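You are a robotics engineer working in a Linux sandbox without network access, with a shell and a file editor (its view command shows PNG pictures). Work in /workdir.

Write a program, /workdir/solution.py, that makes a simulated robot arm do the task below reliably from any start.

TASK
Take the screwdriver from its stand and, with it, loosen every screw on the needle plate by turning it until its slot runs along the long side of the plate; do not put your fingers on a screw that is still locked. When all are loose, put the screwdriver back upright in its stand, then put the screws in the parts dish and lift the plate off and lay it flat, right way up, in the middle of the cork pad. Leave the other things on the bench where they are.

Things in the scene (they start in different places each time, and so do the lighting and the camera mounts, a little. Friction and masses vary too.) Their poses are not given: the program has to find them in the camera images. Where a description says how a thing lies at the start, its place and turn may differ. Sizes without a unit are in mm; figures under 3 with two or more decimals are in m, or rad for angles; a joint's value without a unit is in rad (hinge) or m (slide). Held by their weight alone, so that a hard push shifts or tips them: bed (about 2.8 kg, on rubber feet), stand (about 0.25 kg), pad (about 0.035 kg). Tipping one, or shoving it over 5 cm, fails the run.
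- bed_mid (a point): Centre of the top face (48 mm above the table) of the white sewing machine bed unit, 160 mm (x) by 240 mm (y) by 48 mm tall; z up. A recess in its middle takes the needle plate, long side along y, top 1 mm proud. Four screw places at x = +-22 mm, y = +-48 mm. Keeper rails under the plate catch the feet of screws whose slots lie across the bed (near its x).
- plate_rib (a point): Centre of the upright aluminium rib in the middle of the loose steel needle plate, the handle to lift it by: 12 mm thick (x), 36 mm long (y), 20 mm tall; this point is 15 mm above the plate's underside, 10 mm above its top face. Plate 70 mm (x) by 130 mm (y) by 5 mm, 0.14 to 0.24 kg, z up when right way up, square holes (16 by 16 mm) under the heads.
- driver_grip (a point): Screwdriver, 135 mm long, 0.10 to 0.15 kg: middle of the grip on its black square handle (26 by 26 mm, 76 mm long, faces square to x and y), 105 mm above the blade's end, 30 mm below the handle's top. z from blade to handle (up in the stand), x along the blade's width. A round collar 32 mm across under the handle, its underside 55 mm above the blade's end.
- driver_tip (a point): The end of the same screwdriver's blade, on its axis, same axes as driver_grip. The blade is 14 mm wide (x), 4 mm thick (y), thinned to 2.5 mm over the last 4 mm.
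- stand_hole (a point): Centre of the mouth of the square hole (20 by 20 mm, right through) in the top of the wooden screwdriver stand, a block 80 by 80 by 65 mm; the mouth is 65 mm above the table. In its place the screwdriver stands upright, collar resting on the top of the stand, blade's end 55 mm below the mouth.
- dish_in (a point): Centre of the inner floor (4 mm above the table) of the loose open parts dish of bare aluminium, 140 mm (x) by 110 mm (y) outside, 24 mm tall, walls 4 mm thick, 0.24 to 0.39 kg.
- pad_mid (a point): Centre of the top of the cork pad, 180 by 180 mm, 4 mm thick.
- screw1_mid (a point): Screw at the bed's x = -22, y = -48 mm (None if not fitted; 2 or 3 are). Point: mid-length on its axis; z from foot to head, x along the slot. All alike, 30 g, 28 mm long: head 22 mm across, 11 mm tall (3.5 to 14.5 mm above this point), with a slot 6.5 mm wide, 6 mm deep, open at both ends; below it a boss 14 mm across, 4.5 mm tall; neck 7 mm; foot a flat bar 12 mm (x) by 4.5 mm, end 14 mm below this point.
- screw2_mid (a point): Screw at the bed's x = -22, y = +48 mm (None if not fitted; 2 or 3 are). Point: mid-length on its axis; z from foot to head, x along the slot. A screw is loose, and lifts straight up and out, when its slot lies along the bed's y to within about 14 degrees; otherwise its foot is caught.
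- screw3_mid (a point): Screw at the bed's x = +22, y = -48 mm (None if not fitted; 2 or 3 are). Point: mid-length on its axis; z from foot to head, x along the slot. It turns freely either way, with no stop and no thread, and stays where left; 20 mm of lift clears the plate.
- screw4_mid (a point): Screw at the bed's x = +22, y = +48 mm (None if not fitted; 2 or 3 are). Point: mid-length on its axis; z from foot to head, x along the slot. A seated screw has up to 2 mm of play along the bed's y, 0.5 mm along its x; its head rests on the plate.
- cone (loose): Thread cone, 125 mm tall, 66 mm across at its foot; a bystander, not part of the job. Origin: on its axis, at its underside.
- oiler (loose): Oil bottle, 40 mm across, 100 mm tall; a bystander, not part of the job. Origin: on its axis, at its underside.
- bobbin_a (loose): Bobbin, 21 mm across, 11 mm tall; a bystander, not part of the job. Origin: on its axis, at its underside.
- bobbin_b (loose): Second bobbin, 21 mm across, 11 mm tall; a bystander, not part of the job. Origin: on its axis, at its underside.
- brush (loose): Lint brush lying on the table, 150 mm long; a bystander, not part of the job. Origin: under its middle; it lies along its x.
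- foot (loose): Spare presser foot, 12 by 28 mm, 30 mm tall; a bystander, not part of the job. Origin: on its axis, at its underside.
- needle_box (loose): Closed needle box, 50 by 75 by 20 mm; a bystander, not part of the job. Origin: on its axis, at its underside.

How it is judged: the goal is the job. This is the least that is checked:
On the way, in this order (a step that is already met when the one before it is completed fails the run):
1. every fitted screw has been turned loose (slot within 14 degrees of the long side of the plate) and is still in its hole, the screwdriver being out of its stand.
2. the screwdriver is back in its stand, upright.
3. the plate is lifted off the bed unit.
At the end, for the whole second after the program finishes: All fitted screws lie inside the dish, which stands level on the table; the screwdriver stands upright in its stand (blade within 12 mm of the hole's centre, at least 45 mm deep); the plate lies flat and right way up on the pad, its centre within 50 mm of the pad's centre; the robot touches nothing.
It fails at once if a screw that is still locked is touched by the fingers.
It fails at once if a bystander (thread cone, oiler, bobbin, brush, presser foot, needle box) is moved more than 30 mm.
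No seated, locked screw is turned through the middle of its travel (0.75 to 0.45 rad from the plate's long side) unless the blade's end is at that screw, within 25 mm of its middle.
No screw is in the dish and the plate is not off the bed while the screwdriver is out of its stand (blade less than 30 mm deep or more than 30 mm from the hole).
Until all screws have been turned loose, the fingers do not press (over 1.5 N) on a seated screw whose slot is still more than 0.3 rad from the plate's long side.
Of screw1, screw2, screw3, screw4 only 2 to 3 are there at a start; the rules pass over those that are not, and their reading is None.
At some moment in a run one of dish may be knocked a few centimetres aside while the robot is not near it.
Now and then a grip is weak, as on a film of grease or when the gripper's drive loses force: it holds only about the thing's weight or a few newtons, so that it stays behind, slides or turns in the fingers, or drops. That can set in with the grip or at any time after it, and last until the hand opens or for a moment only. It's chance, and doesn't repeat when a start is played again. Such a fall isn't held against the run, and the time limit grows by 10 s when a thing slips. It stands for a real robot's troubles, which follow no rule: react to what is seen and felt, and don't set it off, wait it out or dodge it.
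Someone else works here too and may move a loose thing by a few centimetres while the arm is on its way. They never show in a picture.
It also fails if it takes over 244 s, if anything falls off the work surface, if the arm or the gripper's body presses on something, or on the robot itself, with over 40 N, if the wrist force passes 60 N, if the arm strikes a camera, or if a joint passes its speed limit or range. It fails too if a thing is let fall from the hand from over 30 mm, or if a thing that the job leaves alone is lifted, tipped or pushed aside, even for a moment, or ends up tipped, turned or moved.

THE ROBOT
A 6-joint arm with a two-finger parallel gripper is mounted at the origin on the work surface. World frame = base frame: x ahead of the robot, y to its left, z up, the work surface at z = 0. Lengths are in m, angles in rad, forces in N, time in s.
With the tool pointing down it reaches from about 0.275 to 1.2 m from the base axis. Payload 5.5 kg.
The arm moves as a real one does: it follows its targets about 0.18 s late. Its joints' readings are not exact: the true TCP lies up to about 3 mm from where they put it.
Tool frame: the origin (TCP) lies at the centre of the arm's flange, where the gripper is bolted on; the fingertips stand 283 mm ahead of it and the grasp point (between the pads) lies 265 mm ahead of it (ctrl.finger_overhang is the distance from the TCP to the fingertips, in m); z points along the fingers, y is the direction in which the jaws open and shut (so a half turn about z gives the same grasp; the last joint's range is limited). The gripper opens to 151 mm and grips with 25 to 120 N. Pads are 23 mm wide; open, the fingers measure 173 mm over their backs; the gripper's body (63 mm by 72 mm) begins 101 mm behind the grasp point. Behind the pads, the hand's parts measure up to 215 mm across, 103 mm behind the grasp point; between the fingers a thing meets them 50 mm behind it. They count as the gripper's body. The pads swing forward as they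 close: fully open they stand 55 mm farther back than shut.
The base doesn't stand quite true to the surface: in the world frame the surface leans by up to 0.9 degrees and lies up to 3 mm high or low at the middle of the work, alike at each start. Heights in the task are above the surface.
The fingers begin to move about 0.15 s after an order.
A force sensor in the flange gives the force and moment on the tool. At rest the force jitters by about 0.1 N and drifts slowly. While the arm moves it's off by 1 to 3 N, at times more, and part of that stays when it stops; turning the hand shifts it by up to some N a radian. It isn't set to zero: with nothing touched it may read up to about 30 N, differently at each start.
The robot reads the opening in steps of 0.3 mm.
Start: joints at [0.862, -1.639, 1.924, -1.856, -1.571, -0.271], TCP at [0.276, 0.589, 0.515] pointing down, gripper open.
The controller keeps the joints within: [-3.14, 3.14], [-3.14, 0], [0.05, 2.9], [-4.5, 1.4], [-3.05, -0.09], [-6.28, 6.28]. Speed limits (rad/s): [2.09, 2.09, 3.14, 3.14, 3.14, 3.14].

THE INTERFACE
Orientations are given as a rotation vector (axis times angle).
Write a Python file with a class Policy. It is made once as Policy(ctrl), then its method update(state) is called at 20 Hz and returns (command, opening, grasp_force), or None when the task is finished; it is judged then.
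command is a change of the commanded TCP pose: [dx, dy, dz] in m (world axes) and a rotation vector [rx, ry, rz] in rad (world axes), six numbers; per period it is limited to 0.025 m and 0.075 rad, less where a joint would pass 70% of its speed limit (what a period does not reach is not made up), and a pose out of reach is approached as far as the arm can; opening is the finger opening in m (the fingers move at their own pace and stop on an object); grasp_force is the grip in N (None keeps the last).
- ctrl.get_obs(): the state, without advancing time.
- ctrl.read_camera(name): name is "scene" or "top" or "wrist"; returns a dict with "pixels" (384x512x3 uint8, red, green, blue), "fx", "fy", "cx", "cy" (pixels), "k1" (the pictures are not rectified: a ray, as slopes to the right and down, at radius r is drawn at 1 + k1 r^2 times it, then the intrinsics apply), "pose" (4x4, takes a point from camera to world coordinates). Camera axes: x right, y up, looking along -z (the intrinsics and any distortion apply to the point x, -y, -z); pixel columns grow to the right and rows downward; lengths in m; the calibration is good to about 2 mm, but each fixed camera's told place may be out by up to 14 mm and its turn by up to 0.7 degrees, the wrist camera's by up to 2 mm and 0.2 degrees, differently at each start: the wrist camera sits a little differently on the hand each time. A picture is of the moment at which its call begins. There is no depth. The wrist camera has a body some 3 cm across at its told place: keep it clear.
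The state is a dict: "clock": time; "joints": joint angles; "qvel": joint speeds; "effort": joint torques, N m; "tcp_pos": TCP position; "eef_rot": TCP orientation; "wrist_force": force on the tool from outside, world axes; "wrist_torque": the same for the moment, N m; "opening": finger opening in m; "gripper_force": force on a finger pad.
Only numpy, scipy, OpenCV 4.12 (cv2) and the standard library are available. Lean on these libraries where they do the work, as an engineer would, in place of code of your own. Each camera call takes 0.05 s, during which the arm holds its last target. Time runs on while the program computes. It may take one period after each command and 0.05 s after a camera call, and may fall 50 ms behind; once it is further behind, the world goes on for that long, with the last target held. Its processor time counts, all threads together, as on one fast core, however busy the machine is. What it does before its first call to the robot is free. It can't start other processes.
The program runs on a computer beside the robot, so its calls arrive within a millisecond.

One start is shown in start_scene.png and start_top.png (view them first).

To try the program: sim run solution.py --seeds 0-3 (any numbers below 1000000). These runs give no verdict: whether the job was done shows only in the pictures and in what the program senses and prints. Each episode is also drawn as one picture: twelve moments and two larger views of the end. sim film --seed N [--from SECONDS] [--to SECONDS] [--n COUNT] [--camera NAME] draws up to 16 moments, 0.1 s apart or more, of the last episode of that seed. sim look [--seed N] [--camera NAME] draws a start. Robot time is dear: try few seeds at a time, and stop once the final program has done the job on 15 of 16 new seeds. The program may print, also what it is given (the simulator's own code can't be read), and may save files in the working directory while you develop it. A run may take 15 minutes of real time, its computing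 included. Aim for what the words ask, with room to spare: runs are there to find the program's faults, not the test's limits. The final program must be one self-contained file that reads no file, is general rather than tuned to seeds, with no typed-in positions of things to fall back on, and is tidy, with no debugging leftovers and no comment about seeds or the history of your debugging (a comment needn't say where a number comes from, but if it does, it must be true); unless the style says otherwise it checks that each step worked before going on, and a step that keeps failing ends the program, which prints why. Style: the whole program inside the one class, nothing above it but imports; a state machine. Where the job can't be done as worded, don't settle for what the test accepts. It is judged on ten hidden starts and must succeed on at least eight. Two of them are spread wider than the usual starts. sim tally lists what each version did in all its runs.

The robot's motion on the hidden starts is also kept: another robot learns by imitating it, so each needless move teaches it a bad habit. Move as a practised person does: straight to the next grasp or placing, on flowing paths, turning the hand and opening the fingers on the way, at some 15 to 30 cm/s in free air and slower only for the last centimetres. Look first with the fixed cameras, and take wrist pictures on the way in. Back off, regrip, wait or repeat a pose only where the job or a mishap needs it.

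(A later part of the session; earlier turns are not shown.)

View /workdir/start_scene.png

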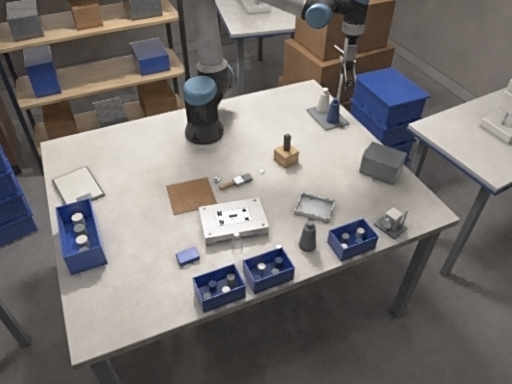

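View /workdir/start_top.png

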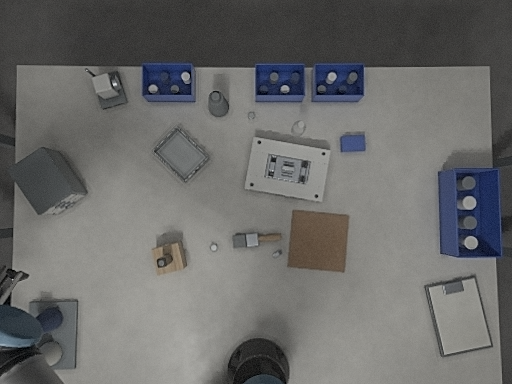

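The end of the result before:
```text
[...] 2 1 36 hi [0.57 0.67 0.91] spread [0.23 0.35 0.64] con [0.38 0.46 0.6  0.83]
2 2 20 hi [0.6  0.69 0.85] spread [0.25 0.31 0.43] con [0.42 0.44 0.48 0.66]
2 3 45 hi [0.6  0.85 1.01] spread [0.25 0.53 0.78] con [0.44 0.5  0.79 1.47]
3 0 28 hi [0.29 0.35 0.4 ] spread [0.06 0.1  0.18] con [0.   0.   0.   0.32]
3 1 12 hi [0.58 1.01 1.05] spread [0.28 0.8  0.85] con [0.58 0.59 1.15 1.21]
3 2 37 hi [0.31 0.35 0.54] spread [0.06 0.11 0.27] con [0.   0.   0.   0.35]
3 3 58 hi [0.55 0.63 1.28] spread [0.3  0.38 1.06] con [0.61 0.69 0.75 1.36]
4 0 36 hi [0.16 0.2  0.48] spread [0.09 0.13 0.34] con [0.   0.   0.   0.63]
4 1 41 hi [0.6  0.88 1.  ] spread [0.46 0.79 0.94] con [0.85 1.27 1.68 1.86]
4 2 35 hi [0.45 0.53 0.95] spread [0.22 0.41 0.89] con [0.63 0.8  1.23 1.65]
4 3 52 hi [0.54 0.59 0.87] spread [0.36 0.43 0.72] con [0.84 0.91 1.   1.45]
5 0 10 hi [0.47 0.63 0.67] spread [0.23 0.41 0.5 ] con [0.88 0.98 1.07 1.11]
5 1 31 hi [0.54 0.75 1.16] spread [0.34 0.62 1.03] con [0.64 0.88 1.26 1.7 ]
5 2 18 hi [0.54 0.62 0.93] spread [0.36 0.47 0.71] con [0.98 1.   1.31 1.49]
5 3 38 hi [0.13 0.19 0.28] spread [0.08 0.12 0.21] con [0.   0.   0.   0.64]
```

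```bash
cd /workdir; python3 - <<'E'
s=open('solution.py').read()
i=s.index('    # ------------------------------------------------------------------ pictures')
head='''import itertools
from types import SimpleNamespace

import cv2
import numpy as np
from scipy.ndimage import gaussian_filter1d
from scipy.optimize import least_squares
from scipy.spatial.transform import Rotation


class Policy:
    """Loosens the needle plate's screws, clears them into the dish and lays the plate on the pad.

    A state machine: each state is a generator that yields once per control period and returns the
    next state. The hand's pose is (x, y, z of the fingertips, yaw, pitch). One Kalman filter holds
    the poses of the things, the table's plane and the error of the wrist camera's mount.
    """

    # Heights above the table, in m.
    BED_TOP, PLATE_TOP, HEAD_TOP, SLOT_FLOOR = 0.048, 0.049, 0.060, 0.054
    STAND_TOP, HANDLE_TOP, BLADE_HOME = 0.065, 0.145, 0.010
    DISH_FLOOR, DISH_RIM, PAD_TOP = 0.004, 0.024, 0.004
    CARRY_HEIGHT = 0.135

    PAD_MIDDLE = 0.018    # from the fingertips back to the grasp point
    HANDLE_HELD = 0.047   # from the fingertips back to the top of the held handle
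    LOOKING_GAP = 0.06    # finger opening at which the fingertips calibrate the camera
    LOOSE = 0.17          # largest accepted angle between a slot and the plate's long side
    BACKLASH = 0.16       # turn of the blade in the slot before the screw follows
    MAX_TRIES = 4
    PLACES = ((-0.022, -0.048), (-0.022, 0.048), (0.022, -0.048), (0.022, 0.048))

    # For each thing: height of the face that is matched, half sizes, period of its symmetry, least score.
    SHAPES = {
        "bed": (BED_TOP, (0.080, 0.120), np.pi, 0.22),
        "pad": (PAD_TOP, (0.090, 0.090), np.pi / 2, 0.4),
        "stand": (STAND_TOP, (0.040, 0.040), np.pi / 2, 0.3),
        "dish": (DISH_RIM, (0.070, 0.055), np.pi, 0.25),
        "handle": (HANDLE_TOP - 0.0015, (0.0124, 0.0124), np.pi / 2, 0.12),
        "plate": (0.005, (0.026, 0.022), np.pi, 0.15),
        "fallen handle": (0.018, (0.040, 0.013), np.pi, 0.2),
    }

    # Layout of the filter's state: camera mount error, table plane, x, y, yaw of each thing,
    # and how much larger than their nominal size the outlined things look.
    MOUNT, TABLE = slice(0, 6), slice(6, 9)
    AT = {name: slice(9 + 3 * i, 12 + 3 * i) for i, name in enumerate(SHAPES)}
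    SWELL = {"stand": -2, "handle": -1}

    def __init__(self, ctrl):
        cv2.setNumThreads(1)
        self.ctrl = ctrl
        self.obs = None
        self.machine = self.run()
        self.tries = {}

        self.opening, self.force, self.width = 0.15, 60.0, 0.0
        self.base, self.strokes, self.phase = np.zeros(5), [], 0.0
        self.home, self.sent, self.sent_at = None, None, 0.0
        self.next_picture = 0.0

        self.x = np.zeros(11 + 3 * len(self.SHAPES))
        self.cov = np.diag(np.r_[[0.0018] * 3, [0.003] * 3, 0.003, 0.009, 0.009,
                                 [0.03, 0.03, 0.2] * len(self.SHAPES), 0.0002, 0.0002] ** 2)
        self.table_mid = np.zeros(2)
        self.support = dict.fromkeys(self.SHAPES, 0.0)
        self.seen = dict.fromkeys(self.SHAPES, -np.inf)
        self.calibrations = 0
        self.first_view, self.first_poses = None, {}

        self.screws = [SimpleNamespace(place=np.array(place), votes=0.0, slots=[], turning=False, misses=0,
                                       handled=False, cleared=False) for place in self.PLACES]
        self.screw, self.driver = None, None
        self.held, self.overhang, self.lost = None, 0.0, None
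        self.plate_moved = False

    def update(self, state):
        self.obs = state
        if self.sent is None:
            self.sent = (np.array(state["tcp_pos"]), Rotation.from_rotvec(state["eef_rot"]))
            self.base = self.hand()
            self.home = self.base.copy()
        if next(self.machine, "end") == "end":
            return None
        return self.command(), self.opening, self.force

    def run(self):
        state = self.survey
        try:
            while state is not None:
                state = yield from state()
        except RuntimeError as why:
            print(f"Giving up in {state.__name__}: {why}")

    def retry(self, state, why):
        """Counts a mishap and gives the state that deals with it, unless it keeps happening."""
        self.tries[why] = self.tries.get(why, 0) + 1
        if self.tries[why] > self.MAX_TRIES:
            raise RuntimeError(why)
        print(f"{self.now:.1f} s: {why}")
        return state

    # ------------------------------------------------------------------ states: the screwdriver

    def survey(self):
        """Finds the things roughly with the top camera."""
        self.first_view, self.first_poses = self.picture("top"), {}
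        for name in ("bed", "pad", "stand", "dish"):
            pose = self.match(self.first_view, name, (0.58, 0.0, 0.0), (0.33, 0.6, np.pi), 0.003, self.first_poses)
            if pose is None:
                yield
                return self.retry(self.survey, f"the top camera does not show the {name}")
            self.first_poses[name] = self.x[self.AT[name]] = pose
        self.table_mid = self.first_poses["bed"][:2]
        yield
        return self.take_driver

    def take_driver(self):
        """Goes to the stand, finding the handle on the way in, and grips it."""
        self.opening, self.seen["handle"] = self.LOOKING_GAP, -np.inf
        above, lookout = self.HANDLE_TOP + 0.015, self.HANDLE_TOP + 0.06
        self.travel(self.world("stand", (0, 0, lookout)), 0.0, clear=lookout, rise=self.rise_out())

        def follow():
            if self.time_left() > 1.7:
                return
            picture = self.picture()
            self.calibrate(picture)
            if self.track(picture, "stand"):
                self.track(picture, "handle")
            if self.seen["handle"] > -np.inf:
                yaw = self.nearest(self.yaw("handle"), self.goal()[3], np.pi / 2)
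                self.steer(self.world("handle", (0, 0, above)), yaw)
            else:
                self.steer(self.world("stand", (0, 0, lookout)))

        yield from self.move(follow, early=0.1)
        if self.seen["handle"] == -np.inf:
            yield from self.move(follow, settle=0.6)
        if self.seen["handle"] == -np.inf:
            self.lost = ("driver", self.hand())
            return self.retry(self.search, "the screwdriver is not in its stand")
        if (yield from self.lower(self.world("handle", (0, 0, self.HANDLE_TOP - self.HANDLE_HELD)), 0.08, limit=8.0)):
            return self.retry(self.take_driver, "the fingers struck the screwdriver")
        if not (yield from self.grip("driver", 0.026, 60.0)):
            return self.retry(self.take_driver, "the fingers missed the handle")
        self.hold_driver(self.world("handle", (0, 0, self.BLADE_HOME)), 0.0)
        self.driver.rows = self.driver_rows(self.picture(), None)
        return self.bring_driver

    def bring_driver(self):
        """Takes the screwdriver to the bed, finding the lie of its blade and the screws on the way."""
        self.screw, glints = None, []
        hover, start = self.HEAD_TOP + 0.045, self.hand()
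        self.travel(self.world("bed", (0, 0, hover)) - self.tip(), clear=self.CARRY_HEIGHT + self.overhang, rise=0.07)

        def follow():
            picture = self.picture()
            if self.driver_slipped(picture):
                return True
            if self.time_left() < 1.6:
                self.look_at_bed(picture)
            if self.screw is None and (glints or self.hand()[2] - start[2] > 0.03):
                glints.append(self.blade_glint(picture))
                self.driver.crosswise = np.percentile(glints, 60) < 0.09
            if len(glints) >= 5 and self.now - self.seen["bed"] < 0.5 and (self.screw is None or self.screw.votes <= 0):
                self.screw = self.next_locked()
            if self.screw is not None:
                self.steer_blade(hover)

        if (yield from self.move(follow, early=0.15, period=0.15)):
            return self.mind_driver
        self.note("blade", start[3], self.driver.crosswise, np.round(glints, 2))
        return self.seat_blade if self.screw is not None else self.check_screws

    def seat_blade(self):
        """Lowers the blade into the slot until it meets the floor."""
        screw = self.screw
        self.steer_blade(self.HEAD_TOP + 0.006)
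        if (yield from self.move(early=0.05)):
            return self.mind_driver
        touched = yield from self.lower(self.head(screw, self.SLOT_FLOOR - 0.003) - self.tip(), 0.016)
        above_floor = self.hand()[2] + self.tip()[2] - self.head(screw, self.SLOT_FLOOR)[2]
        self.note("seat", touched, above_floor)
        if self.dropped():
            return self.mind_driver
        if touched and above_floor > 0.0035:
            screw.misses += 1
            self.steer_blade(self.HEAD_TOP + 0.055)
            if (yield from self.move(self.watch_work, settle=0.5)):
                return self.mind_driver
            if screw.misses % 2 == 0:
                self.driver.crosswise = not self.driver.crosswise
            return self.retry(self.seat_blade, "the blade did not enter the slot")
        self.stroke((0, 0, 0.0008, 0, 0), 0.15)
        return self.turn_screw

    def turn_screw(self):
        """Turns the slot along the plate and moves on to the next locked screw."""
        screw, angle = self.screw, self.slot(self.screw)[0]
        turn = self.nearest(np.pi / 2, angle, np.pi) - angle
        if abs(turn) > 0.9:
            way = self.side() * (-1 if self.driver.crosswise else 1)
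            turn = way * (way * turn % np.pi)
        else:
            self.retry(None, "a screw needs a second turn")
        turn += np.sign(turn) * self.BACKLASH
        yaw = self.goal()[3]
        self.stroke((*(self.tip(yaw) - self.tip(yaw + turn)), turn, 0), self.pace(0, turn), delay=0.05)
        screw.turning, screw.slots = True, []
        cut_short = yield from self.move(self.watch_work, settle=0.15, period=0.3)
        screw.turning = False
        if cut_short:
            return self.mind_driver
        self.screw = self.next_locked()
        if self.screw is None:
            return self.return_driver if all(s.votes for s in self.screws) else self.check_screws
        yaw = self.blade_yaw()
        self.travel(self.head(self.screw, self.HEAD_TOP + 0.006) - self.tip(yaw), yaw,
                    clear=self.HEAD_TOP + 0.025 + self.overhang, rise=0.012, drop=0.006)
        return self.mind_driver if (yield from self.move(self.watch_work, early=0.15)) else self.seat_blade

    def check_screws(self):
        """Shows the whole plate to the wrist camera when the state of a screw is in doubt."""
        spot = self.viewpoint(self.world("bed", (0, 0, self.HEAD_TOP + 0.05))) - self.tip()
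        self.travel(spot, clear=spot[2], rise=0.012)
        if (yield from self.move(self.watch_work, settle=0.6)):
            return self.mind_driver
        self.screw = self.next_locked()
        if self.screw is not None:
            return self.seat_blade
        return self.return_driver if self.all_loose() else self.retry(self.check_screws, "the screws cannot be made out")

    def return_driver(self):
        """Puts the screwdriver back in its stand, also to take a fresh grip after a slip."""
        driver = self.driver
        yaw = self.leaning_yaw() if driver.swing > 0.3 else self.facing() if driver.firm else self.goal()[3]

        def spot(height):
            return self.world("stand", (0, 0, height)) - self.tip(yaw, driver.swing)

        def follow():
            picture = self.picture()
            if driver.rows is not None and self.driver_slipped(picture) and driver.firm:
                return True
            if self.now - start < 0.8:
                self.look_at_bed(picture)
            elif driver.firm and self.next_locked() is not None:
                return True
            elif driver.swing <= 0.3:
                self.track(picture, "stand")
                self.steer(spot(self.STAND_TOP + 0.012), yaw, driver.swing)

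        start = self.now
        if np.linalg.norm(self.goal()[:2] - spot(0)[:2]) > 0.015:
            self.travel(spot(self.STAND_TOP + 0.012), yaw, driver.swing, clear=spot(self.CARRY_HEIGHT)[2],
                        rise=0.015 if driver.firm else 0.05, drop=0.01)
        else:
            self.steer(np.r_[spot(0)[:2], self.goal()[2]], yaw, driver.swing)
            follow = None
        if (yield from self.move(follow, early=0.05, period=0.15)):
            self.halt()
            return self.mind_driver if self.dropped() or driver.doubts else self.check_screws
        if not (yield from self.lower(spot(self.BLADE_HOME + 0.007), 0.06, early=0.1)):
            yield from self.lower(spot(self.BLADE_HOME - 0.004 - max(driver.slide, 0.0)), 0.018)
        if self.dropped():
            return self.mind_driver
        self.note("return", self.hand()[2] - spot(self.BLADE_HOME)[2])
        if self.hand()[2] > spot(self.BLADE_HOME + 0.02)[2]:
            self.retry(None, "the blade did not enter the stand")
            misses = self.tries["the blade did not enter the stand"]
            self.travel(np.r_[self.goal()[:2], spot(self.STAND_TOP + 0.008)[2]])
            driver.reach[0] += 0.004 * misses * (-1) ** misses
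            return self.return_driver
        yield from self.let_go(0.045)
        return self.take_screw if driver.firm or self.all_loose() else self.take_driver

    def mind_driver(self):
        """Deals with a screwdriver that has slid in the fingers or left them."""
        self.halt()
        self.driver.firm, where = False, self.hand()
        yield from self.move(lambda: self.driver_slipped(self.picture()) and False if self.driver.rows is not None else None, settle=0.15, period=0.1)
        self.note("mind", self.driver.slide, self.driver.swing, self.obs["opening"])
        if not self.dropped():
            return self.retry(self.return_driver, "the screwdriver slid in the fingers")
        self.held, self.overhang, self.lost = None, 0.0, ("driver", where)
        if np.linalg.norm(where[:2] - self.world("stand")[:2]) < 0.015:
            return self.retry(self.take_driver, "the screwdriver stayed behind")
        return self.retry(self.search, "the screwdriver fell")

    # ------------------------------------------------------------------ states: the screws and the plate

    def take_screw(self):
        """Grips the head of the next screw across its slot, once every slot has been seen to be loose."""
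        left = [s for s in self.screws if s.votes > 0 and not s.cleared]
        if not left:
            return self.take_plate
        self.screw = screw = min(left, key=lambda s: (bool(s.slots), np.linalg.norm(self.head(s, 0)[:2] - self.goal()[:2])))
        above, start = self.HEAD_TOP + 0.012, self.now
        from_stand = self.rise_out() > 0.03
        self.travel(self.head(screw, above), self.facing(), clear=self.transit(self.head(screw, 0)), rise=self.rise_out(), drop=0.02)

        def follow():
            if from_stand and self.seen["handle"] < start and 0.4 < self.now - start < 1.5:
                self.seen["handle"] = -np.inf
                self.track(self.picture(), "handle")
            elif self.time_left() < 1.1:
                self.opening = 0.033
                self.look_at_bed(self.picture())
                self.steer(self.head(screw, above), self.facing())

        yield from self.move(follow, early=0.05, period=0.15)
        if from_stand and self.seen["handle"] < start:
            self.note("handle unseen")
            return self.check_driver
        if not self.all_loose():
            yield from self.move(follow, settle=0.4)
        if not self.all_loose():
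            return self.check_plate
        self.note("slot", *self.slot(screw))
        self.opening = 0.033
        touched = yield from self.lower(self.head(screw, self.PLATE_TOP + 0.003), 0.035)
        self.note("screw", touched)
        screw.handled = True
        if not (yield from self.grip("screw", 0.022, 30.0)):
            return self.retry(self.check_plate, "the fingers missed a screw")
        self.overhang = 0.0195
        return self.place_screw

    def check_driver(self):
        """Goes back for a look when the screwdriver was not seen standing as the hand left it."""
        self.travel(self.viewpoint(self.world("stand", (0, 0, self.HANDLE_TOP + 0.05)), 0.03), clear=self.HANDLE_TOP, rise=0.05)
        yield from self.move(settle=0.3)
        picture = self.picture()
        if self.track(picture, "stand") and self.track(picture, "handle"):
            return self.retry(self.take_screw, "the screwdriver needed a second look")
        self.lost = ("driver", self.hand())
        return self.retry(self.search, "the screwdriver is not in its stand")

    def check_plate(self):
        """Looks afresh at the screws that should still be on the plate."""
        left = [s for s in self.screws if s.votes > 0 and not s.cleared]
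        where = self.hand()
        self.travel(self.viewpoint(self.world("bed", (0, 0, self.HEAD_TOP + 0.05))), self.facing(),
                    clear=self.transit(self.world("bed")), rise=0.02)
        self.opening = 0.033
        yield from self.move()
        for screw in left:
            screw.votes, screw.slots = 0.1, []
        yield from self.move(lambda: self.look_at_bed(self.picture()), settle=0.6, period=0.15)
        if self.screw.votes <= 0:
            self.lost = ("screw", where)
            return self.retry(self.search, "a screw has left its hole")
        if self.all_loose():
            return self.retry(self.take_screw, "the screws needed a second look")
        if self.next_locked() is not None and not any(s.cleared for s in self.screws):
            return self.retry(self.take_driver, "a screw is still locked")
        return self.retry(self.check_plate, "the screws left are not seen to be loose")

    def place_screw(self):
        """Sets the screw down in the dish, beside those that are there already."""
        along, start = (0.03, -0.03, 0.0)[sum(s.cleared for s in self.screws) % 3], self.now

        def spot(height):
            return self.world("dish", (along, 0, height + self.overhang))

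        def follow():
            if self.time_left() < 1.5:
                self.track(self.picture(), "dish")
                self.steer(spot(0.03))

        self.travel(spot(0.03), self.facing(), clear=self.CARRY_HEIGHT + self.overhang, rise=0.03, drop=0.02)
        yield from self.move(follow, early=0.05)
        if not self.dropped() and self.now - self.seen["dish"] > 1.2:
            if not (yield from self.find_again("dish")):
                return self.retry(self.place_screw, "the dish is not to be seen")
            self.travel(spot(0.03), clear=0.08, drop=0.02)
            yield from self.move(early=0.05)
        if self.dropped():
            self.halt()
            self.held, self.overhang, self.lost = None, 0.0, ("screw", self.hand())
            if np.linalg.norm(self.hand()[:2] - self.head(self.screw, 0)[:2]) < 0.03:
                return self.retry(self.check_plate, "a screw stayed behind")
            return self.retry(self.search, "a screw fell")
        touched = yield from self.lower(spot(self.DISH_FLOOR + 0.003), 0.045)
        self.note("dish", touched, self.now - self.seen["dish"], self.now - start)
        yield from self.let_go(0.033)
        self.screw.cleared = True
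        return self.take_screw

    def take_plate(self):
        """Grips the plate's rib, in the bed's recess or wherever the plate has come to lie."""
        name, top = ("plate", 0.005) if self.plate_moved else ("bed", self.PLATE_TOP)

        def rib():
            return self.world(name, (0, 0, top + 0.03)), self.nearest(self.yaw(name) + np.pi / 2, self.goal()[3], np.pi)

        def follow():
            if self.time_left() < 1.1:
                self.track(self.picture(), name)
                self.steer(*rib())

        self.opening = 0.04 if self.plate_moved else 0.033
        self.travel(*rib(), clear=self.transit(self.world(name)), rise=self.rise_out(), drop=0.02)
        yield from self.move(follow, early=0.05)
        yield from self.lower(self.world(name, (0, 0, top + 0.003)), 0.04)
        if not (yield from self.grip("plate", 0.012, 45.0)):
            self.lost = ("plate", self.hand())
            return self.retry(self.find_plate, "the fingers missed the rib")
        self.overhang = self.hand()[2] - self.world(name, (0, 0, top - 0.005))[2]
        return self.place_plate

    def place_plate(self):
        """Lays the plate in the middle of the pad and checks on the way up that it lies there."""
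        def spot(height):
            return self.world("pad", (0, 0, self.PAD_TOP + height + self.overhang))

        def follow():
            if self.time_left() < 1.4:
                self.track(self.picture(), "pad")
                self.steer(spot(0.016))

        self.travel(spot(0.016), clear=self.CARRY_HEIGHT + self.overhang, rise=0.02, drop=0.05)
        yield from self.move(follow, early=0.05)
        if not self.dropped() and self.now - self.seen["pad"] > 1.4:
            if not (yield from self.find_again("pad")):
                return self.retry(self.place_plate, "the pad is not to be seen")
            self.travel(spot(0.016), clear=0.08, drop=0.03)
            yield from self.move(early=0.05)
        if self.dropped():
            self.halt()
            self.held, self.overhang, self.lost = None, 0.0, ("plate", self.hand())
            return self.retry(self.find_plate, "the plate slipped from the fingers")
        touched = yield from self.lower(spot(-0.008), 0.025)
        self.note("pad", touched, self.hand()[2] - spot(0)[2], self.now - self.seen["pad"])
        yield from self.let_go(0.05)
        self.lost, self.support["plate"], start = ("plate", self.hand()), self.PAD_TOP, self.now
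        self.place("plate", np.r_[self.hand()[:2], self.hand()[3] + np.pi / 2], 0.005)
        self.travel(self.goal()[:3] + (0, 0, 0.11))
        yield from self.move(lambda: self.time_left() < 0.1 and self.track(self.picture(), "plate"), settle=0.3)
        yield from self.move(settle=0.1)
        if self.seen["plate"] > start and self.plate_on_pad():
            return None
        return self.retry(self.find_plate, "the plate is not seen on the pad")

    # ------------------------------------------------------------------ states: fetching what fell

    def find_plate(self):
        """Looks for the plate around where it left the fingers."""
        where = self.lost[1]
        self.opening = 0.04
        self.travel(self.viewpoint(np.r_[where[:2], 0.18]), clear=0.18, rise=0.03)
        yield from self.move(settle=0.4)
        picture = self.picture()
        for support in (self.PAD_TOP, self.BED_TOP):
            self.support["plate"] = support
            pose = self.match(picture, "plate", (*where[:2], where[3] + np.pi / 2), (0.09, 0.09, np.pi), 0.0012)
            if pose is not None and self.on("bed", pose) == (support == self.BED_TOP):
                self.place("plate", pose, 0.005)
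                in_recess = np.linalg.norm(pose[:2] - self.world("bed")[:2]) < 0.003
                self.support["plate"] = support if self.on("pad", pose) or self.on("bed", pose) else 0.0
                self.plate_moved = not in_recess
                return None if self.plate_on_pad() else self.take_plate
        return self.retry(self.search, "the plate is not near where it was lost")

    def search(self):
        """Clears the top camera's view and finds what fell by comparison with the first picture."""
        what, where = self.lost
        self.opening = self.LOOKING_GAP
        self.travel(self.home[:3], self.home[3], clear=self.home[2], rise=self.rise_out())
        yield from self.move(settle=0.4)
        picture = self.picture("top")
        self.track_from_above(picture, "dish")
        news = self.news(picture, what, where)
        self.note("news", news and {k: v for k, v in vars(news).items() if k != "busy"})
        if news is None:
            if what == "screw" and np.linalg.norm(where[:2] - self.world("dish")[:2]) < 0.12:
                print("The screw is nowhere outside the dish; it fell into it.")
                self.screw.cleared = True
                return self.take_screw
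            return self.retry(self.take_driver if what == "driver" else self.search, f"the {what} cannot be found")
        if what == "plate":
            self.lost = (what, np.r_[news.middle, 0.0, self.facing(), 0.0])
            self.travel(np.r_[news.middle, 0.18], self.facing(), clear=self.home[2])
            return self.find_plate
        self.lost = (what, where, news)
        return self.take_fallen_screw if what == "screw" else self.take_fallen_driver

    def take_fallen_screw(self):
        """Picks a screw off the table or the bed, with the fingers where there is room for them."""
        _, where, news = self.lost
        self.lost = ("screw", where)

        def crowding(yaw):
            across = np.array([np.sin(yaw), -np.cos(yaw)])
            return sum(news.busy(news.middle + side * reach * across) for side in (-1, 1) for reach in (0.026, 0.034))

        yaw = min(self.facing() + np.array([0, 1, -1, 2, -2, 3]) * np.pi / 6, key=crowding)
        floor = self.world("bed")[2] + self.x[self.TABLE][1:] @ (news.middle - self.world("bed")[:2]) + news.support
        self.opening = 0.05
        self.travel(np.r_[news.middle, floor + 0.035], yaw, clear=self.CARRY_HEIGHT + 0.03, drop=0.06)
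        yield from self.move(early=0.05)
        yield from self.lower(np.r_[news.middle, floor + 0.004], 0.03)
        if not (yield from self.grip("screw", 0.03, 30.0, least=0.006)):
            return self.retry(self.search, "the fingers missed the fallen screw")
        self.overhang = 0.008
        return self.place_screw

    def take_fallen_driver(self):
        """Grips the lying screwdriver at a slant, so that a quarter turn of the hand stands it up."""
        _, where, news = self.lost
        self.lost, name, slant = ("driver", where), "fallen handle", np.pi / 4
        self.support[name] = news.support
        self.place(name, np.r_[news.middle, self.nearest(news.heading, self.goal()[3], 2 * np.pi)], 0.01)
        self.opening = 0.05
        self.travel(self.world(name, (-0.075, 0, 0.15)), self.yaw(name), clear=0.18)
        yield from self.move(settle=0.3)
        if not self.track(self.picture(), name):
            return self.retry(self.search, "the fallen screwdriver is not where it seemed")
        grip = self.world(name, (0.005, 0, 0.0105))
        self.travel(grip + (0, 0, 0.035), self.yaw(name), -slant, clear=0.15, drop=0.05)
        yield from self.move()
        yield from self.lower(grip, 0.025)
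        if not (yield from self.grip("driver", 0.028, 80.0)):
            return self.retry(self.search, "the fingers missed the fallen screwdriver")
        self.hold_driver(self.world(name, (0.095, 0, 0.018)), np.pi / 2 - slant - 0.04)
        self.driver.firm = False
        self.travel(self.goal()[:3] + (0, 0, 0.12), pitch=-slant)
        yield from self.move(early=0.3)
        return self.return_driver

    # ------------------------------------------------------------------ steps shared by the states

    def watch_work(self):
        picture = self.picture()
        self.look_at_bed(picture)
        return self.driver_slipped(picture)

    def calibrate(self, picture):
        """Refines the camera's mount from where the fingertips show."""
        if self.calibrations < 4 and abs(self.obs["opening"] - self.LOOKING_GAP) < 0.0005:
            self.calibrations += self.refine(picture, "fingers")

    def find_again(self, name):
        """Rises for a wider look at a thing that was not seen on the way in. True if it is found."""
        self.travel(self.viewpoint(self.world(name, (0, 0, 0.2)), 0.09), clear=0.2, rise=0.05)
        yield from self.move(settle=0.3)
        return self.track(self.picture(), name) or self.track_from_above(self.picture("scene"), name)

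    def steer_blade(self, height):
        yaw = self.blade_yaw()
        self.steer(self.head(self.screw, height) - self.tip(yaw), yaw)

    def hold_driver(self, tip, swing):
        """Records how the screwdriver sits in the fingers, given where its blade's end is in the world."""
        hand = self.hand()
        local = self.attitude(hand).inv().apply(tip - hand[:3]) + (0, 0, self.PAD_MIDDLE)
        reach = Rotation.from_euler("y", -swing).apply(local) * (1, 0, 1)
        self.driver = SimpleNamespace(reach=reach, slide=0.0, swing=swing, rows=None, doubts=0, firm=True, crosswise=False)
        self.overhang = reach[2] - self.PAD_MIDDLE

    # ------------------------------------------------------------------ what is known of the work

    @property
    def now(self):
        return self.obs["clock"]

    @staticmethod
    def nearest(angle, reference, period):
        """The angle, shifted by whole periods to lie nearest to the reference."""
        return reference + (angle - reference + period / 2) % period - period / 2

    def yaw(self, name):
        return self.x[self.AT[name]][2]

    def world(self, name, points=(0, 0, 0), x=None):
        """Takes points from a thing's frame, whose origin is on what it stands on, to the world."""
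        x = self.x if x is None else x
        px, py, yaw = x[self.AT[name]]
        height, sx, sy = x[self.TABLE]
        c, s = np.cos(yaw), np.sin(yaw)
        turn = np.array([[1, 0, -sx], [0, 1, -sy], [sx, sy, 1]]) @ np.array([[c, -s, 0], [s, c, 0], [0, 0, 1]])
        z = height + sx * (px - self.table_mid[0]) + sy * (py - self.table_mid[1]) + self.support[name]
        return np.asarray(points) @ turn.T + (px, py, z)

    def on(self, name, points, margin=0.0):
        """Whether points, seen from above, lie within a thing's outline."""
        c, s = np.cos(self.yaw(name)), np.sin(self.yaw(name))
        local = (np.asarray(points)[..., :2] - self.world(name)[:2]) @ np.array([[c, -s], [s, c]])
        return np.all(np.abs(local) < np.add(self.SHAPES[name][1], margin), axis=-1)

    def plate_on_pad(self):
        return np.linalg.norm(self.world("plate")[:2] - self.world("pad")[:2]) < 0.02

    def side(self):
        """+1 or -1: the end of the bed, along its y, at which the dish lies."""
        along = self.world("bed", (0, 1, 0)) - self.world("bed")
        return 1 if along @ (self.world("dish") - self.world("bed")) > 0 else -1

    def facing(self):
        """The hand's yaw with the jaws across the plate and the camera towards the dish."""
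        return self.yaw("bed") + self.side() * np.pi / 2

    def leaning_yaw(self):
        """The yaw at which a slanted hand at the stand leans outwards and over the bed."""
        stand, bed = self.world("stand")[:2], self.world("bed")[:2]
        way = (bed - stand) / np.linalg.norm(bed - stand) + 0.5 * stand / np.linalg.norm(stand)
        return np.arctan2(way[1], way[0])

    def blade_yaw(self):
        """The hand's yaw that lines the blade up with the slot of the present screw."""
        yaw = self.yaw("bed") + self.slot(self.screw)[0] + self.driver.crosswise * np.pi / 2
        return self.nearest(yaw, self.facing() if self.driver.crosswise else self.yaw("bed") + 0.6 * self.side(), np.pi)

    def viewpoint(self, point, back=0.06):
        """A place for the hand from which the wrist camera sees a point clear of the fingers."""
        yaw = self.goal()[3]
        return point - back * np.array([np.cos(yaw), np.sin(yaw), 0.0])

    def rise_out(self):
        """How far the empty hand must rise before it moves sideways."""
        near_stand = np.linalg.norm(self.goal()[:2] - self.world("stand")[:2]) < 0.04
        return max(self.world("stand", (0, 0, self.HANDLE_TOP + 0.012))[2] - self.goal()[2], 0.0) if near_stand else 0.025

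    def transit(self, point):
        """The height at which the empty hand crosses to a point: low if it stays over the bed."""
        return self.HEAD_TOP + 0.03 if self.on("bed", self.goal()) and self.on("bed", point) else self.CARRY_HEIGHT

    def slot(self, screw):
        """The angle of a screw's slot from the bed's x, and the screw's offset from its place."""
        measured, offsets, weights = np.array(screw.slots[-8:]).T
        angles = self.nearest(measured, measured[-1], np.pi)
        weights = weights * ((np.abs(angles - np.median(angles[-5:])) < 0.12) + 1e-6)
        angle = np.average(angles, weights=weights)
        offset = np.average(offsets * np.cos(measured - angle), weights=weights)
        across = np.array([-np.sin(angle), np.cos(angle)])
        play = np.array([0.0006, 0.0012]) ** 2 * across
        return angle, play * offset / (play @ across + 0.0002 ** 2)

    def head(self, screw, height):
        offset = self.slot(screw)[1] if screw.slots else 0.0
        return self.world("bed", (*(screw.place + offset), height))

    def is_loose(self, screw):
        return bool(screw.slots) and (screw.handled or abs(np.cos(self.slot(screw)[0])) < np.sin(self.LOOSE))

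    def all_loose(self):
        return all(s.cleared or s.votes < 0 or self.is_loose(s) for s in self.screws)

    def next_locked(self):
        """The first locked screw on the shortest round from the hand to the stand."""
        locked = [s for s in self.screws if s.votes > 0 and s.slots and not s.cleared and not self.is_loose(s)]

        def length(order):
            path = [self.hand()[:2], *(self.head(s, 0)[:2] for s in order), self.world("stand")[:2]]
            return np.linalg.norm(np.diff(path, axis=0), axis=1).sum()

        return min(itertools.permutations(locked), key=length)[0] if locked else None

    def in_hand(self, points, slide, swing):
        """Takes points of the held screwdriver, given from the grasp point, to tool axes at the fingertips."""
        return Rotation.from_euler("y", swing).apply(np.add(points, (0, 0, slide))) - (0, 0, self.PAD_MIDDLE)

    def tip(self, yaw=None, pitch=0.0):
        """From the fingertips to the end of the held screwdriver's blade, in world axes."""
        pose = (0, 0, 0, self.goal()[3] if yaw is None else yaw, pitch)
        return self.attitude(pose).apply(self.in_hand(self.driver.reach, self.driver.slide, self.driver.swing))

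    # ------------------------------------------------------------------ motion

    @staticmethod
    def attitude(pose):
        return Rotation.from_euler("xyz", (np.pi, pose[4], pose[3]))

    def hand(self):
        """The measured pose of the hand."""
        axes = Rotation.from_rotvec(self.obs["eef_rot"]).as_matrix()
        yaw = self.nearest(np.arctan2(axes[0, 1], -axes[1, 1]), self.aim()[3], 2 * np.pi)
        return np.r_[self.obs["tcp_pos"] + axes[:, 2] * self.ctrl.finger_overhang, yaw, -np.arcsin(axes[2, 0])]

    def stroke(self, change, duration, delay=0.0):
        """Adds a movement with a bell-shaped speed; overlapping ones sum to a flowing path."""
        self.strokes.append((self.phase + delay, duration, np.array(change, float)))

    def aim(self, ahead=0.0):
        """The pose of the hand on the planned path."""
        return self.base + sum(change * np.sin(np.pi / 2 * min(max((self.phase + ahead - start) / duration, 0), 1)) ** 2
                               for start, duration, change in self.strokes)

    def goal(self):
        return self.aim(np.inf)

    def time_left(self):
        return max([start + duration - self.phase for start, duration, _ in self.strokes], default=0.0)

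    def halt(self):
        """Drops the rest of the planned path, easing off."""
        here, speed = self.aim(), (self.aim(0.01) - self.aim()) / 0.01
        self.base, self.strokes = here - speed * 0.08, []
        self.stroke(speed * 0.16, 0.25, delay=-0.125)

    def command(self):
        """The step that takes the commanded TCP pose along the path, which waits if the step is too long."""
        lapse, self.sent_at = np.clip(self.now - self.sent_at, 0.05, 0.1), self.now
        pose = self.aim(lapse)
        turn = (self.attitude(pose) * self.sent[1].inv()).as_rotvec()
        step = pose[:3] - self.attitude(pose).apply((0, 0, self.ctrl.finger_overhang)) - self.sent[0]
        share = 1 / max(1.0, np.linalg.norm(step) / 0.021, np.linalg.norm(turn) / 0.074)
        self.sent = (self.sent[0] + share * step, Rotation.from_rotvec(share * turn) * self.sent[1])
        self.phase += share * lapse
        self.base = self.base + sum(c for s, d, c in self.strokes if s + d <= self.phase)
        self.strokes = [(s, d, c) for s, d, c in self.strokes if s + d > self.phase]
        return share * np.r_[step, turn]

    @staticmethod
    def pace(distance, turn=0.0):
        return 0.3 + max(abs(distance) / 0.24, abs(turn) / 1.1)

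    def travel(self, point, yaw=None, pitch=0.0, clear=None, rise=0.0, drop=0.0):
        """Plans a way to a point: straight, or an arc up by `rise`, across at height `clear` and down by `drop`."""
        start = self.goal()
        across = np.r_[point, start[3] if yaw is None else yaw, pitch] - start
        turn = max(abs(across[3]), 1.5 * abs(across[4]))
        if clear is None:
            self.stroke(across, self.pace(np.linalg.norm(across[:3]), turn))
            return

        def when(part, whole, duration):
            return duration * np.arccos(1 - 2 * np.clip(part / max(whole, 1e-9), 0, 1)) / np.pi

        # The stretch of the way, if any, on which the hand passes the screwdriver in its stand.
        across[2], length = 0.0, np.linalg.norm(across[:2])
        stand = self.world("stand", (0, 0, self.HANDLE_TOP + 0.015 + self.overhang))
        middle = (stand[:2] - start[:2]) @ across[:2] / max(length, 1e-9)
        half = np.sqrt(max(0.075 ** 2 - np.sum((stand[:2] - start[:2]) ** 2) + middle ** 2, 0.0))
        passes = self.held != "driver" and half > 0 and -half / 2 < middle < length + half / 2

        top = max(clear, start[2], point[2], stand[2] if passes else 0.0)
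        up, down = top - start[2], top - point[2]
        t_up, t_across, t_down = self.pace(up), self.pace(length, turn), self.pace(down)
        leave = when(rise, up, t_up) if up > 0.001 else 0.0
        sink = max(t_across - when(down - drop, down, t_down), t_across / 2)
        if passes:
            leave = max(leave, when(stand[2] - 0.008 - start[2], up, t_up) - when(middle - half, length, t_across))
            if point[2] < stand[2]:
                sink = max(sink, when(middle + half, length, t_across) - when(top - stand[2] + 0.008, down, t_down))
        self.stroke((0, 0, up, 0, 0), t_up)
        self.stroke(across, t_across, leave)
        if down > 0:
            self.stroke((0, 0, -down, 0, 0), t_down, leave + sink)

    def steer(self, point, yaw=None, pitch=0.0):
        """Bends the path under way so that it ends at a newly measured point."""
        goal, left = self.goal(), self.time_left()
        change = np.r_[point, goal[3] if yaw is None else yaw, pitch] - goal
        size, turn = np.linalg.norm(change[:3]), np.abs(change[3:]).max()
        needed = max(np.sqrt(size / 0.2), size / 0.18, np.sqrt(turn / 1.5), turn / 0.9)
        self.stroke(change, max(needed, 0.7 * left, min(left, 0.3), 0.01))

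    def move(self, follow=None, early=0.0, settle=0.0, period=0.2):
        """Runs the path until `early` before or `settle` after its end, calling `follow` at intervals.

        True if `follow` or the loss of the load cut it short.
        """
        ended = np.inf
        while True:
            if self.time_left() <= early:
                ended = min(ended, self.now)
                if self.now - ended >= settle:
                    return False
            if self.dropped():
                return True
            if follow and self.next_picture <= self.now < ended + settle:
                self.next_picture = self.now + period - 0.01
                if follow():
                    return True
            yield

    def lower(self, point, speed, limit=4.0, early=-0.15):
        """Goes slowly down to a point. True if it stopped at a contact."""
        change = np.r_[point - self.goal()[:3], 0.0, 0.0]
        self.stroke(change * (1, 1, 0, 0, 0), 0.2)
        pieces = max(round(abs(change[2]) / speed / 0.1), 1)
        for i in range(pieces):
            self.stroke((0, 0, change[2] / pieces, 0, 0), 0.2, 0.1 * i)
        forces, end = [], self.phase + self.time_left() - early
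        while self.phase < end and not self.dropped():
            forces.append(self.obs["wrist_force"][2])
            if forces[-1] - np.median(forces[-10:]) > limit:
                self.base, self.strokes = self.goal(), []
                self.base[2] = self.hand()[2]
                yield
                return True
            yield
        return False

    def grip(self, what, width, force, least=None):
        """Closes the fingers. True if they hold something of about that width; if not, they open again."""
        before, start, last = self.opening, self.now, np.inf
        self.opening, self.force, self.width = 0.0, force, least or 0.35 * width
        while self.now - start < 0.3 or (abs(self.obs["opening"] - last) > 1e-4 and self.now - start < 2.0):
            last = self.obs["opening"]
            yield
        self.note("grip", self.obs["opening"])
        if self.width < self.obs["opening"] < width + 0.003:
            self.held = what
            return True
        yield from self.let_go(before)
        return False

    def dropped(self):
        return self.held is not None and self.obs["opening"] < self.width

    def let_go(self, opening):
        start, free = self.now, min(opening - 0.002, self.obs["opening"] + 0.01)
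        self.opening, self.held, self.overhang = opening, None, 0.0
        while self.obs["opening"] < free and self.now - start < 1.5:
            yield

    def note(self, *a):
        pass

'''
open('solution.py','w').write(head+s[i:])
from ed import *
edit([
('''        if self.held == "driver":
            ring = np.linspace(0, 2 * np.pi, 12)
            parts.append([(0.018 * np.cos(a), 0.019 * np.sin(a), 0.035) for a in ring] + box(0.016, (-0.016, 0.016), (-0.05,)))
            parts.append(box(0.008, (-0.008, 0.008), (0.03, 0.09)))
''','''        if self.held == "driver":
            collar = [(0.018 * np.cos(a), 0.019 * np.sin(a), 0.053) for a in np.linspace(0, 2 * np.pi, 12)]
            for part in (collar + box(0.016, (-0.016, 0.016), (-0.032,)), box(0.008, (-0.008, 0.008), (0.05, 0.108))):
                parts.append(self.in_hand(part, self.driver.slide, self.driver.swing))
'''),
('self.project(picture, picture.hand[:3] + self.attitude(picture.hand).apply(part))','self.project(picture, self.seen_frame(picture, "fingers", part))'),
('if name == "handle":\n            return np.clip((np.perc','if name in ("handle", "fallen handle"):\n            return np.clip((np.perc'),
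('''        if name == "dish":
            return np.abs(out''','''        if name == "plate":
            stripe = np.maximum(np.abs(np.abs(x - 0.0168) - 0.0043), y - 0.016)
            return stripe < 0.0011, (stripe > 0.0025) & (x > 0.014) & (out < 0.002)
        if name == "dish":
            return np.abs(out'''),
('band = 0.003 if name == "handle" else 0.018','band = {"handle": 0.003, "fallen handle": 0.008}.get(name, 0.018)'),
('rectified view, and its score."""\n        height, half, period =','rectified view; None if poor."""\n        height, half, period, least ='),
('(1.9 if name == "stand" else 1.2)','(1.9 if name == "stand" else 1.25)'),
('''float(score[i, j]))
        return best''','''float(score[i, j]))
        self.note("match", name, round(best[1], 2), best[0] - guess)
        return best[0] if best[1] > least else None'''),
('height, (hx, hy), _ = self.SHAPES[name]','height, (hx, hy) = self.SHAPES[name][:2]'),
('height, (half, _), _ = self.SHAPES[name]','height, (half, _) = self.SHAPES[name][:2]'),
('(0.0094, s * y','(0.0097, s * y'),('0.0412 + 0.55','0.0415 + 0.55'),
('picture.hand[:3] + points @','picture.hand[:3] + np.asarray(points) @'),
])
method('track','''
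    def track(self, picture, name):
        """Updates a thing's pose from a wrist picture, searching around if it is not where it was."""
        known, precise = self.seen[name] > -np.inf, name in ("bed", "stand", "handle")
        if name == "handle" and not known:
            self.place(name, self.x[self.AT["stand"]], 0.003)
        share = self.in_view(picture, name)
        if not (precise and known and share > 0.3 and self.refine(picture, name)):
            if share < 0.55:
                return False
            reach, cell = {"handle": ((0.008, 0.008, np.pi), 0.0007), "plate": ((0.02, 0.02, 0.3), 0.001),
                           "fallen handle": ((0.025, 0.025, 0.3), 0.001),
                           "dish": ((0.075, 0.075, 0.5), 0.003)}.get(name, ((0.07, 0.07, 0.12), 0.003))
            pose = self.match(picture, name, self.x[self.AT[name]].copy(), reach, cell)
            if pose is None:
                return False
            before = self.x.copy(), self.cov.copy()
            self.place(name, pose, 0.01)
            if precise and not self.refine(picture, name):
                self.x, self.cov = before
                return False
        self.seen[name] = picture.time
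        return True

    def track_from_above(self, picture, name):
        """Updates a thing's pose from a fixed camera, whose error is taken from where it shows the bed."""
        bed = self.match(picture, "bed", self.x[self.AT["bed"]].copy(), (0.05, 0.05, 0.06), 0.003)
        pose = self.match(picture, name, self.x[self.AT[name]].copy(), (0.12, 0.12, 0.8), 0.003)
        if bed is None or pose is None:
            return False
        self.place(name, pose + np.r_[self.x[self.AT["bed"]][:2] - bed[:2], 0.0], 0.01)
        self.seen[name] = picture.time
        return True

    def news(self, picture, what, where):
        """The fallen thing in a top picture: the patch, of fitting size and near `where`, that the first one lacks."""
        cell, n = 0.002, 150
        grid = np.moveaxis(np.mgrid[-n:n + 1, -n:n + 1] * cell, 0, -1) + where[:2]
        on_bed = self.on("bed", grid)
        error = self.first_poses["bed"][:2] - self.world("bed")[:2]
        points = np.dstack([grid + error, self.world("bed")[2] + 0.012 + self.PLATE_TOP * on_bed])
        new, old = (cv2.GaussianBlur(np.log(self.brightness(self.sample(p, points)[0]) + 20), (0, 0), 1.0).astype(np.float32)
                    for p in (picture, self.first_view))
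        change = new - old - np.median(new - old)
        busy = cv2.morphologyEx(new, cv2.MORPH_GRADIENT, np.ones((5, 5)))
        fresh = np.abs(change) * ~self.on("stand", grid, 0.012)
        if what == "screw":
            fresh *= (busy > 0.1) & ~self.on("dish", grid, 0.008)
        elif what == "driver":
            fresh *= change < 0
        for screw in self.screws:
            fresh *= np.linalg.norm(grid - self.head(screw, 0)[:2], axis=-1) > 0.014
        size = {"screw": 0.024, "driver": 0.04, "plate": 0.08}[what]
        level = cv2.GaussianBlur(fresh.astype(np.float32), (0, 0), size / 3 / cell)
        distance = np.linalg.norm(grid - where[:2], axis=-1)
        i, j = np.unravel_index(np.argmax(level / (1 + (distance / 0.2) ** 2)), level.shape)
        self.note("level", level[i, j])
        if level[i, j] < 0.04:
            return None
        middle, heading = grid[i, j], 0.0
        if what == "driver":
            middle, heading = self.lying_driver(change.clip(None, 0) * (fresh > 0), np.abs(change), (i, j), cell)
            middle = grid[0, 0] + middle
        support = self.PLATE_TOP * self.on("bed", middle)
        blocked = busy + (on_bed & (support == 0)) + self.on("dish", grid) + self.on("stand", grid)
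        blocked = cv2.blur(blocked, (9, 9))

        def busy_at(point):
            return blocked[tuple(np.clip(np.round((point - grid[0, 0]) / cell).astype(int), 0, 2 * n))]

        return SimpleNamespace(middle=middle, heading=heading, support=support, busy=busy_at)

    @staticmethod
    def lying_driver(darker, changed, near, cell):
        """The middle of a lying handle, from the maps' corner, and the direction in which its blade points."""
        best = (-np.inf, None, None)
        x, y = np.mgrid[-50:51, -50:51] * cell
        for heading in np.arange(0, 2 * np.pi, np.pi / 18):
            along, across = x * np.cos(heading) + y * np.sin(heading), np.abs(y * np.cos(heading) - x * np.sin(heading))
            handle = (np.abs(along) < 0.04) & (across < 0.012)
            shaft = (np.abs(along - 0.07) < 0.022) & (across < 0.005)
            score = (cv2.filter2D(-darker.astype(np.float32), -1, handle / handle.sum())
                     + 0.5 * cv2.filter2D(np.minimum(changed, 0.25), -1, shaft / shaft.sum()))
            low = np.maximum(np.subtract(near, 20), 0)
            score = score[low[0]:low[0] + 41, low[1]:low[1] + 41]
            if score.max() > best[0]:
                best = (score.max(), (low + np.unravel_index(score.argmax(), score.shape)) * cell, heading)
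        return best[1:]
''')
method('look_at_bed','''
    def look_at_bed(self, picture):
        """Updates the bed's pose and, for each screw place in view, whether a screw is there and how its slot lies."""
        if not self.track(picture, "bed"):
            return
        grid = np.linspace(-1, 1, 7)
        square = np.stack(np.meshgrid(grid, grid, 0.0), -1)[:, :, 0]
        for screw in self.screws:
            head, shown = self.sample(picture, self.world("bed", (*screw.place, self.HEAD_TOP) + 0.009 * square))
            if screw.turning or screw.cleared or not shown.all():
                continue
            # An empty hole is evenly dark; a head has light metal beside its dark slot.
            hole = self.sample(picture, self.world("bed", (*screw.place, self.PLATE_TOP - 0.002) + 0.005 * square))[0]
            white = self.sample(picture, self.world("bed", (*(screw.place * (2.4, 1)), self.BED_TOP) + 0.008 * square))[0]
            spread = np.ptp(np.percentile(self.brightness(hole), (15, 80))) / np.percentile(self.brightness(white), 70)
            angle, offset, contrast = self.find_slot(picture, np.r_[screw.place, self.HEAD_TOP])
            self.note("place", screw.place, round(angle, 3), round(offset * 1000, 2), round(contrast, 2), round(spread, 2))
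            if contrast > 0.25 and (spread > 0.2 or contrast > 0.8):
                screw.votes += 1.01
                distance = np.linalg.norm(self.head(screw, self.HEAD_TOP) - self.eye(picture)[1])
                screw.slots.append((angle, offset, distance ** -4))
            elif spread < 0.17:
                screw.votes -= 1.0
''')
edit([('            head, shown = self.sample(picture, self.world("bed", (*screw.place, self.HEAD_TOP) + 0.009 * square))','            shown = self.sample(picture, self.world("bed", (*screw.place, self.HEAD_TOP) + 0.009 * square))[1]')])
method('driver_edges','''
    def driver_edges(self, picture, slide=0.0, swing=0.0):
        """Where the collar's front edge and the handle's top rear edge show, after a slide and a swing in the fingers."""
        points = self.in_hand([(0.016, 0, 0.050), (-0.012, 0, -0.028)], slide, swing)
        return self.project(picture, self.seen_frame(picture, "fingers", points))
''')
method('driver_slipped','''
    def driver_slipped(self, picture):
        """True once two pictures in a row show that the screwdriver has moved in the fingers; notes by how much."""
        driver = self.driver
        if driver.rows is None:
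            return False
        moved = self.driver_rows(picture, driver.rows) - driver.rows
        self.note("rows", moved)
        driver.doubts = driver.doubts + 1 if abs(moved[1]) > 2.5 or (abs(moved[0]) > 2.5 and abs(moved[1]) > 1) else 0
        if driver.doubts < 2:
            return False
        rows = self.driver_edges(picture)[:, 1] + moved
        driver.slide, driver.swing = least_squares(lambda shift: self.driver_edges(picture, *shift)[:, 1] - rows, (0.0, 0.0),
                                                   bounds=((-0.02, -0.3), (0.045, 0.3)), x_scale=(0.01, 0.1), max_nfev=10).x
        return True
''')
edit([('''        yield from self.move(lambda: self.driver_slipped(self.picture()) and False if self.driver.rows is not None else None, settle=0.15, period=0.1)
''','''        yield from self.move(settle=0.15)
        self.driver_slipped(self.picture())
'''),('if driver.rows is not None and self.driver_slipped(picture) and','if self.driver_slipped(picture) and')])
E
sed -i "s/if a\[0\] not in ('rows', 'glint', 'place', 'refine', 'match')/if a[0] not in ('rows', 'glint', 'place', 'refine', 'match', 'grip', 'screw')/" wrap.txt; time ./go.sh 4-6
```

```text
seed 4: ran (47.53 s, 0.72 s of it while the program computed)
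  peaks (forces smoothed over 0.04 s; joint_speed as a share of its limit): {'wrist_N': 30.14, 'joint_speed': 0.43}
  printed:
    log 6
    6.6 blade -0.1908 False [0.43 0.64 0.44 0.   0.18 0.32 0.36 0.4  0.39 0.36]
    8.1 seat True -0.0015
    14.4 seat True -0.0017
    21.3 return -0.001
    24.4 slot 1.5281 [-0.0005  0.0001]
    28.2 dish False 0.85 2.65
    30.3 slot 1.5277 [ 0.0001 -0.    ]
    31.8 s: a screw stayed behind
    33.2 s: the screws needed a second look
    34.2 slot 1.611 [0.0003 0.    ]
    37.9 dish False 0.9 2.5
    45.0 pad True 0.0005 1.0
    end 46.2 mount/table [-0.7 -0.8  0.9  0.4  0.9 -3.4  0.4  1.3  8.8]
seed 5: ran (61.84 s, 0.69 s of it while the program computed)
  peaks (forces smoothed over 0.04 s; joint_speed as a share of its limit): {'wrist_N': 37.19, 'joint_speed': 0.44}; upsets: ['dish knocked at 19.8 s']
  printed:
    log 7
    7.3 blade -0.7055 False [0.36 0.28 0.04 0.03 0.62 0.06 0.34 0.63 0.71]
    8.7 seat True -0.0011
    15.5 seat True -0.0019
    22.1 seat True -0.0017
    28.9 return -0.0008
    31.8 slot 1.5002 [-0.0007  0.0002]
    36.1 dish False 0.9 3.1
    38.3 slot 1.5319 [-0.0004  0.0001]
    42.0 dish False 0.95 2.55
    44.5 slot 1.5217 [-0.0005  0.0001]
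    46.0 s: a screw stayed behind
    47.3 s: the screws needed a second look
    47.9 slot 1.5573 [-0.0005  0.    ]
    52.2 dish False 0.85 3.05
    59.3 pad True -0.0003 1.15
    end 60.5 mount/table [-1.  -1.6 -0.  -0.1  1.9 -1.  -0.5  0.1  6.1]
seed 6: ran (54.89 s, 0.74 s of it while the program computed)
  peaks (forces smoothed over 0.04 s; joint_speed as a share of its limit): {'wrist_N': 47.03, 'joint_speed': 0.43}; upsets: ['dish knocked at 7.4 s']
  printed:
    log 6
    6.3 blade 0.4451 False [0.2  0.14 0.1  0.75 0.84]
    7.9 seat False -0.0026
    13.5 seat False -0.0026
    19.5 seat False -0.0026
    25.4 return -0.0019
    27.8 slot 1.5782 [-0.0008 -0.    ]
    31.7 dish False 1.05 2.65
    34.3 slot 1.5461 [-0.0008  0.0001]
    38.4 dish False 0.95 2.95
    40.9 slot 1.5668 [-0.0006  0.    ]
    45.3 dish False 0.95 3.15
    52.4 pad True -0.0023 1.15
    end 53.6 mount/table [-2.1  1.3 -1.3 -2.7 -2.1 -3.3  1.6 -1.8  2.2]
seed 4 drawn, picture: /workdir/pics/film_14_4.png
seed 5 drawn, picture: /workdir/pics/film_14_5.png
seed 6 drawn, picture: /workdir/pics/film_14_6.png
3 run

real	1m39.874s
user	0m0.024s
sys	0m0.015s
```

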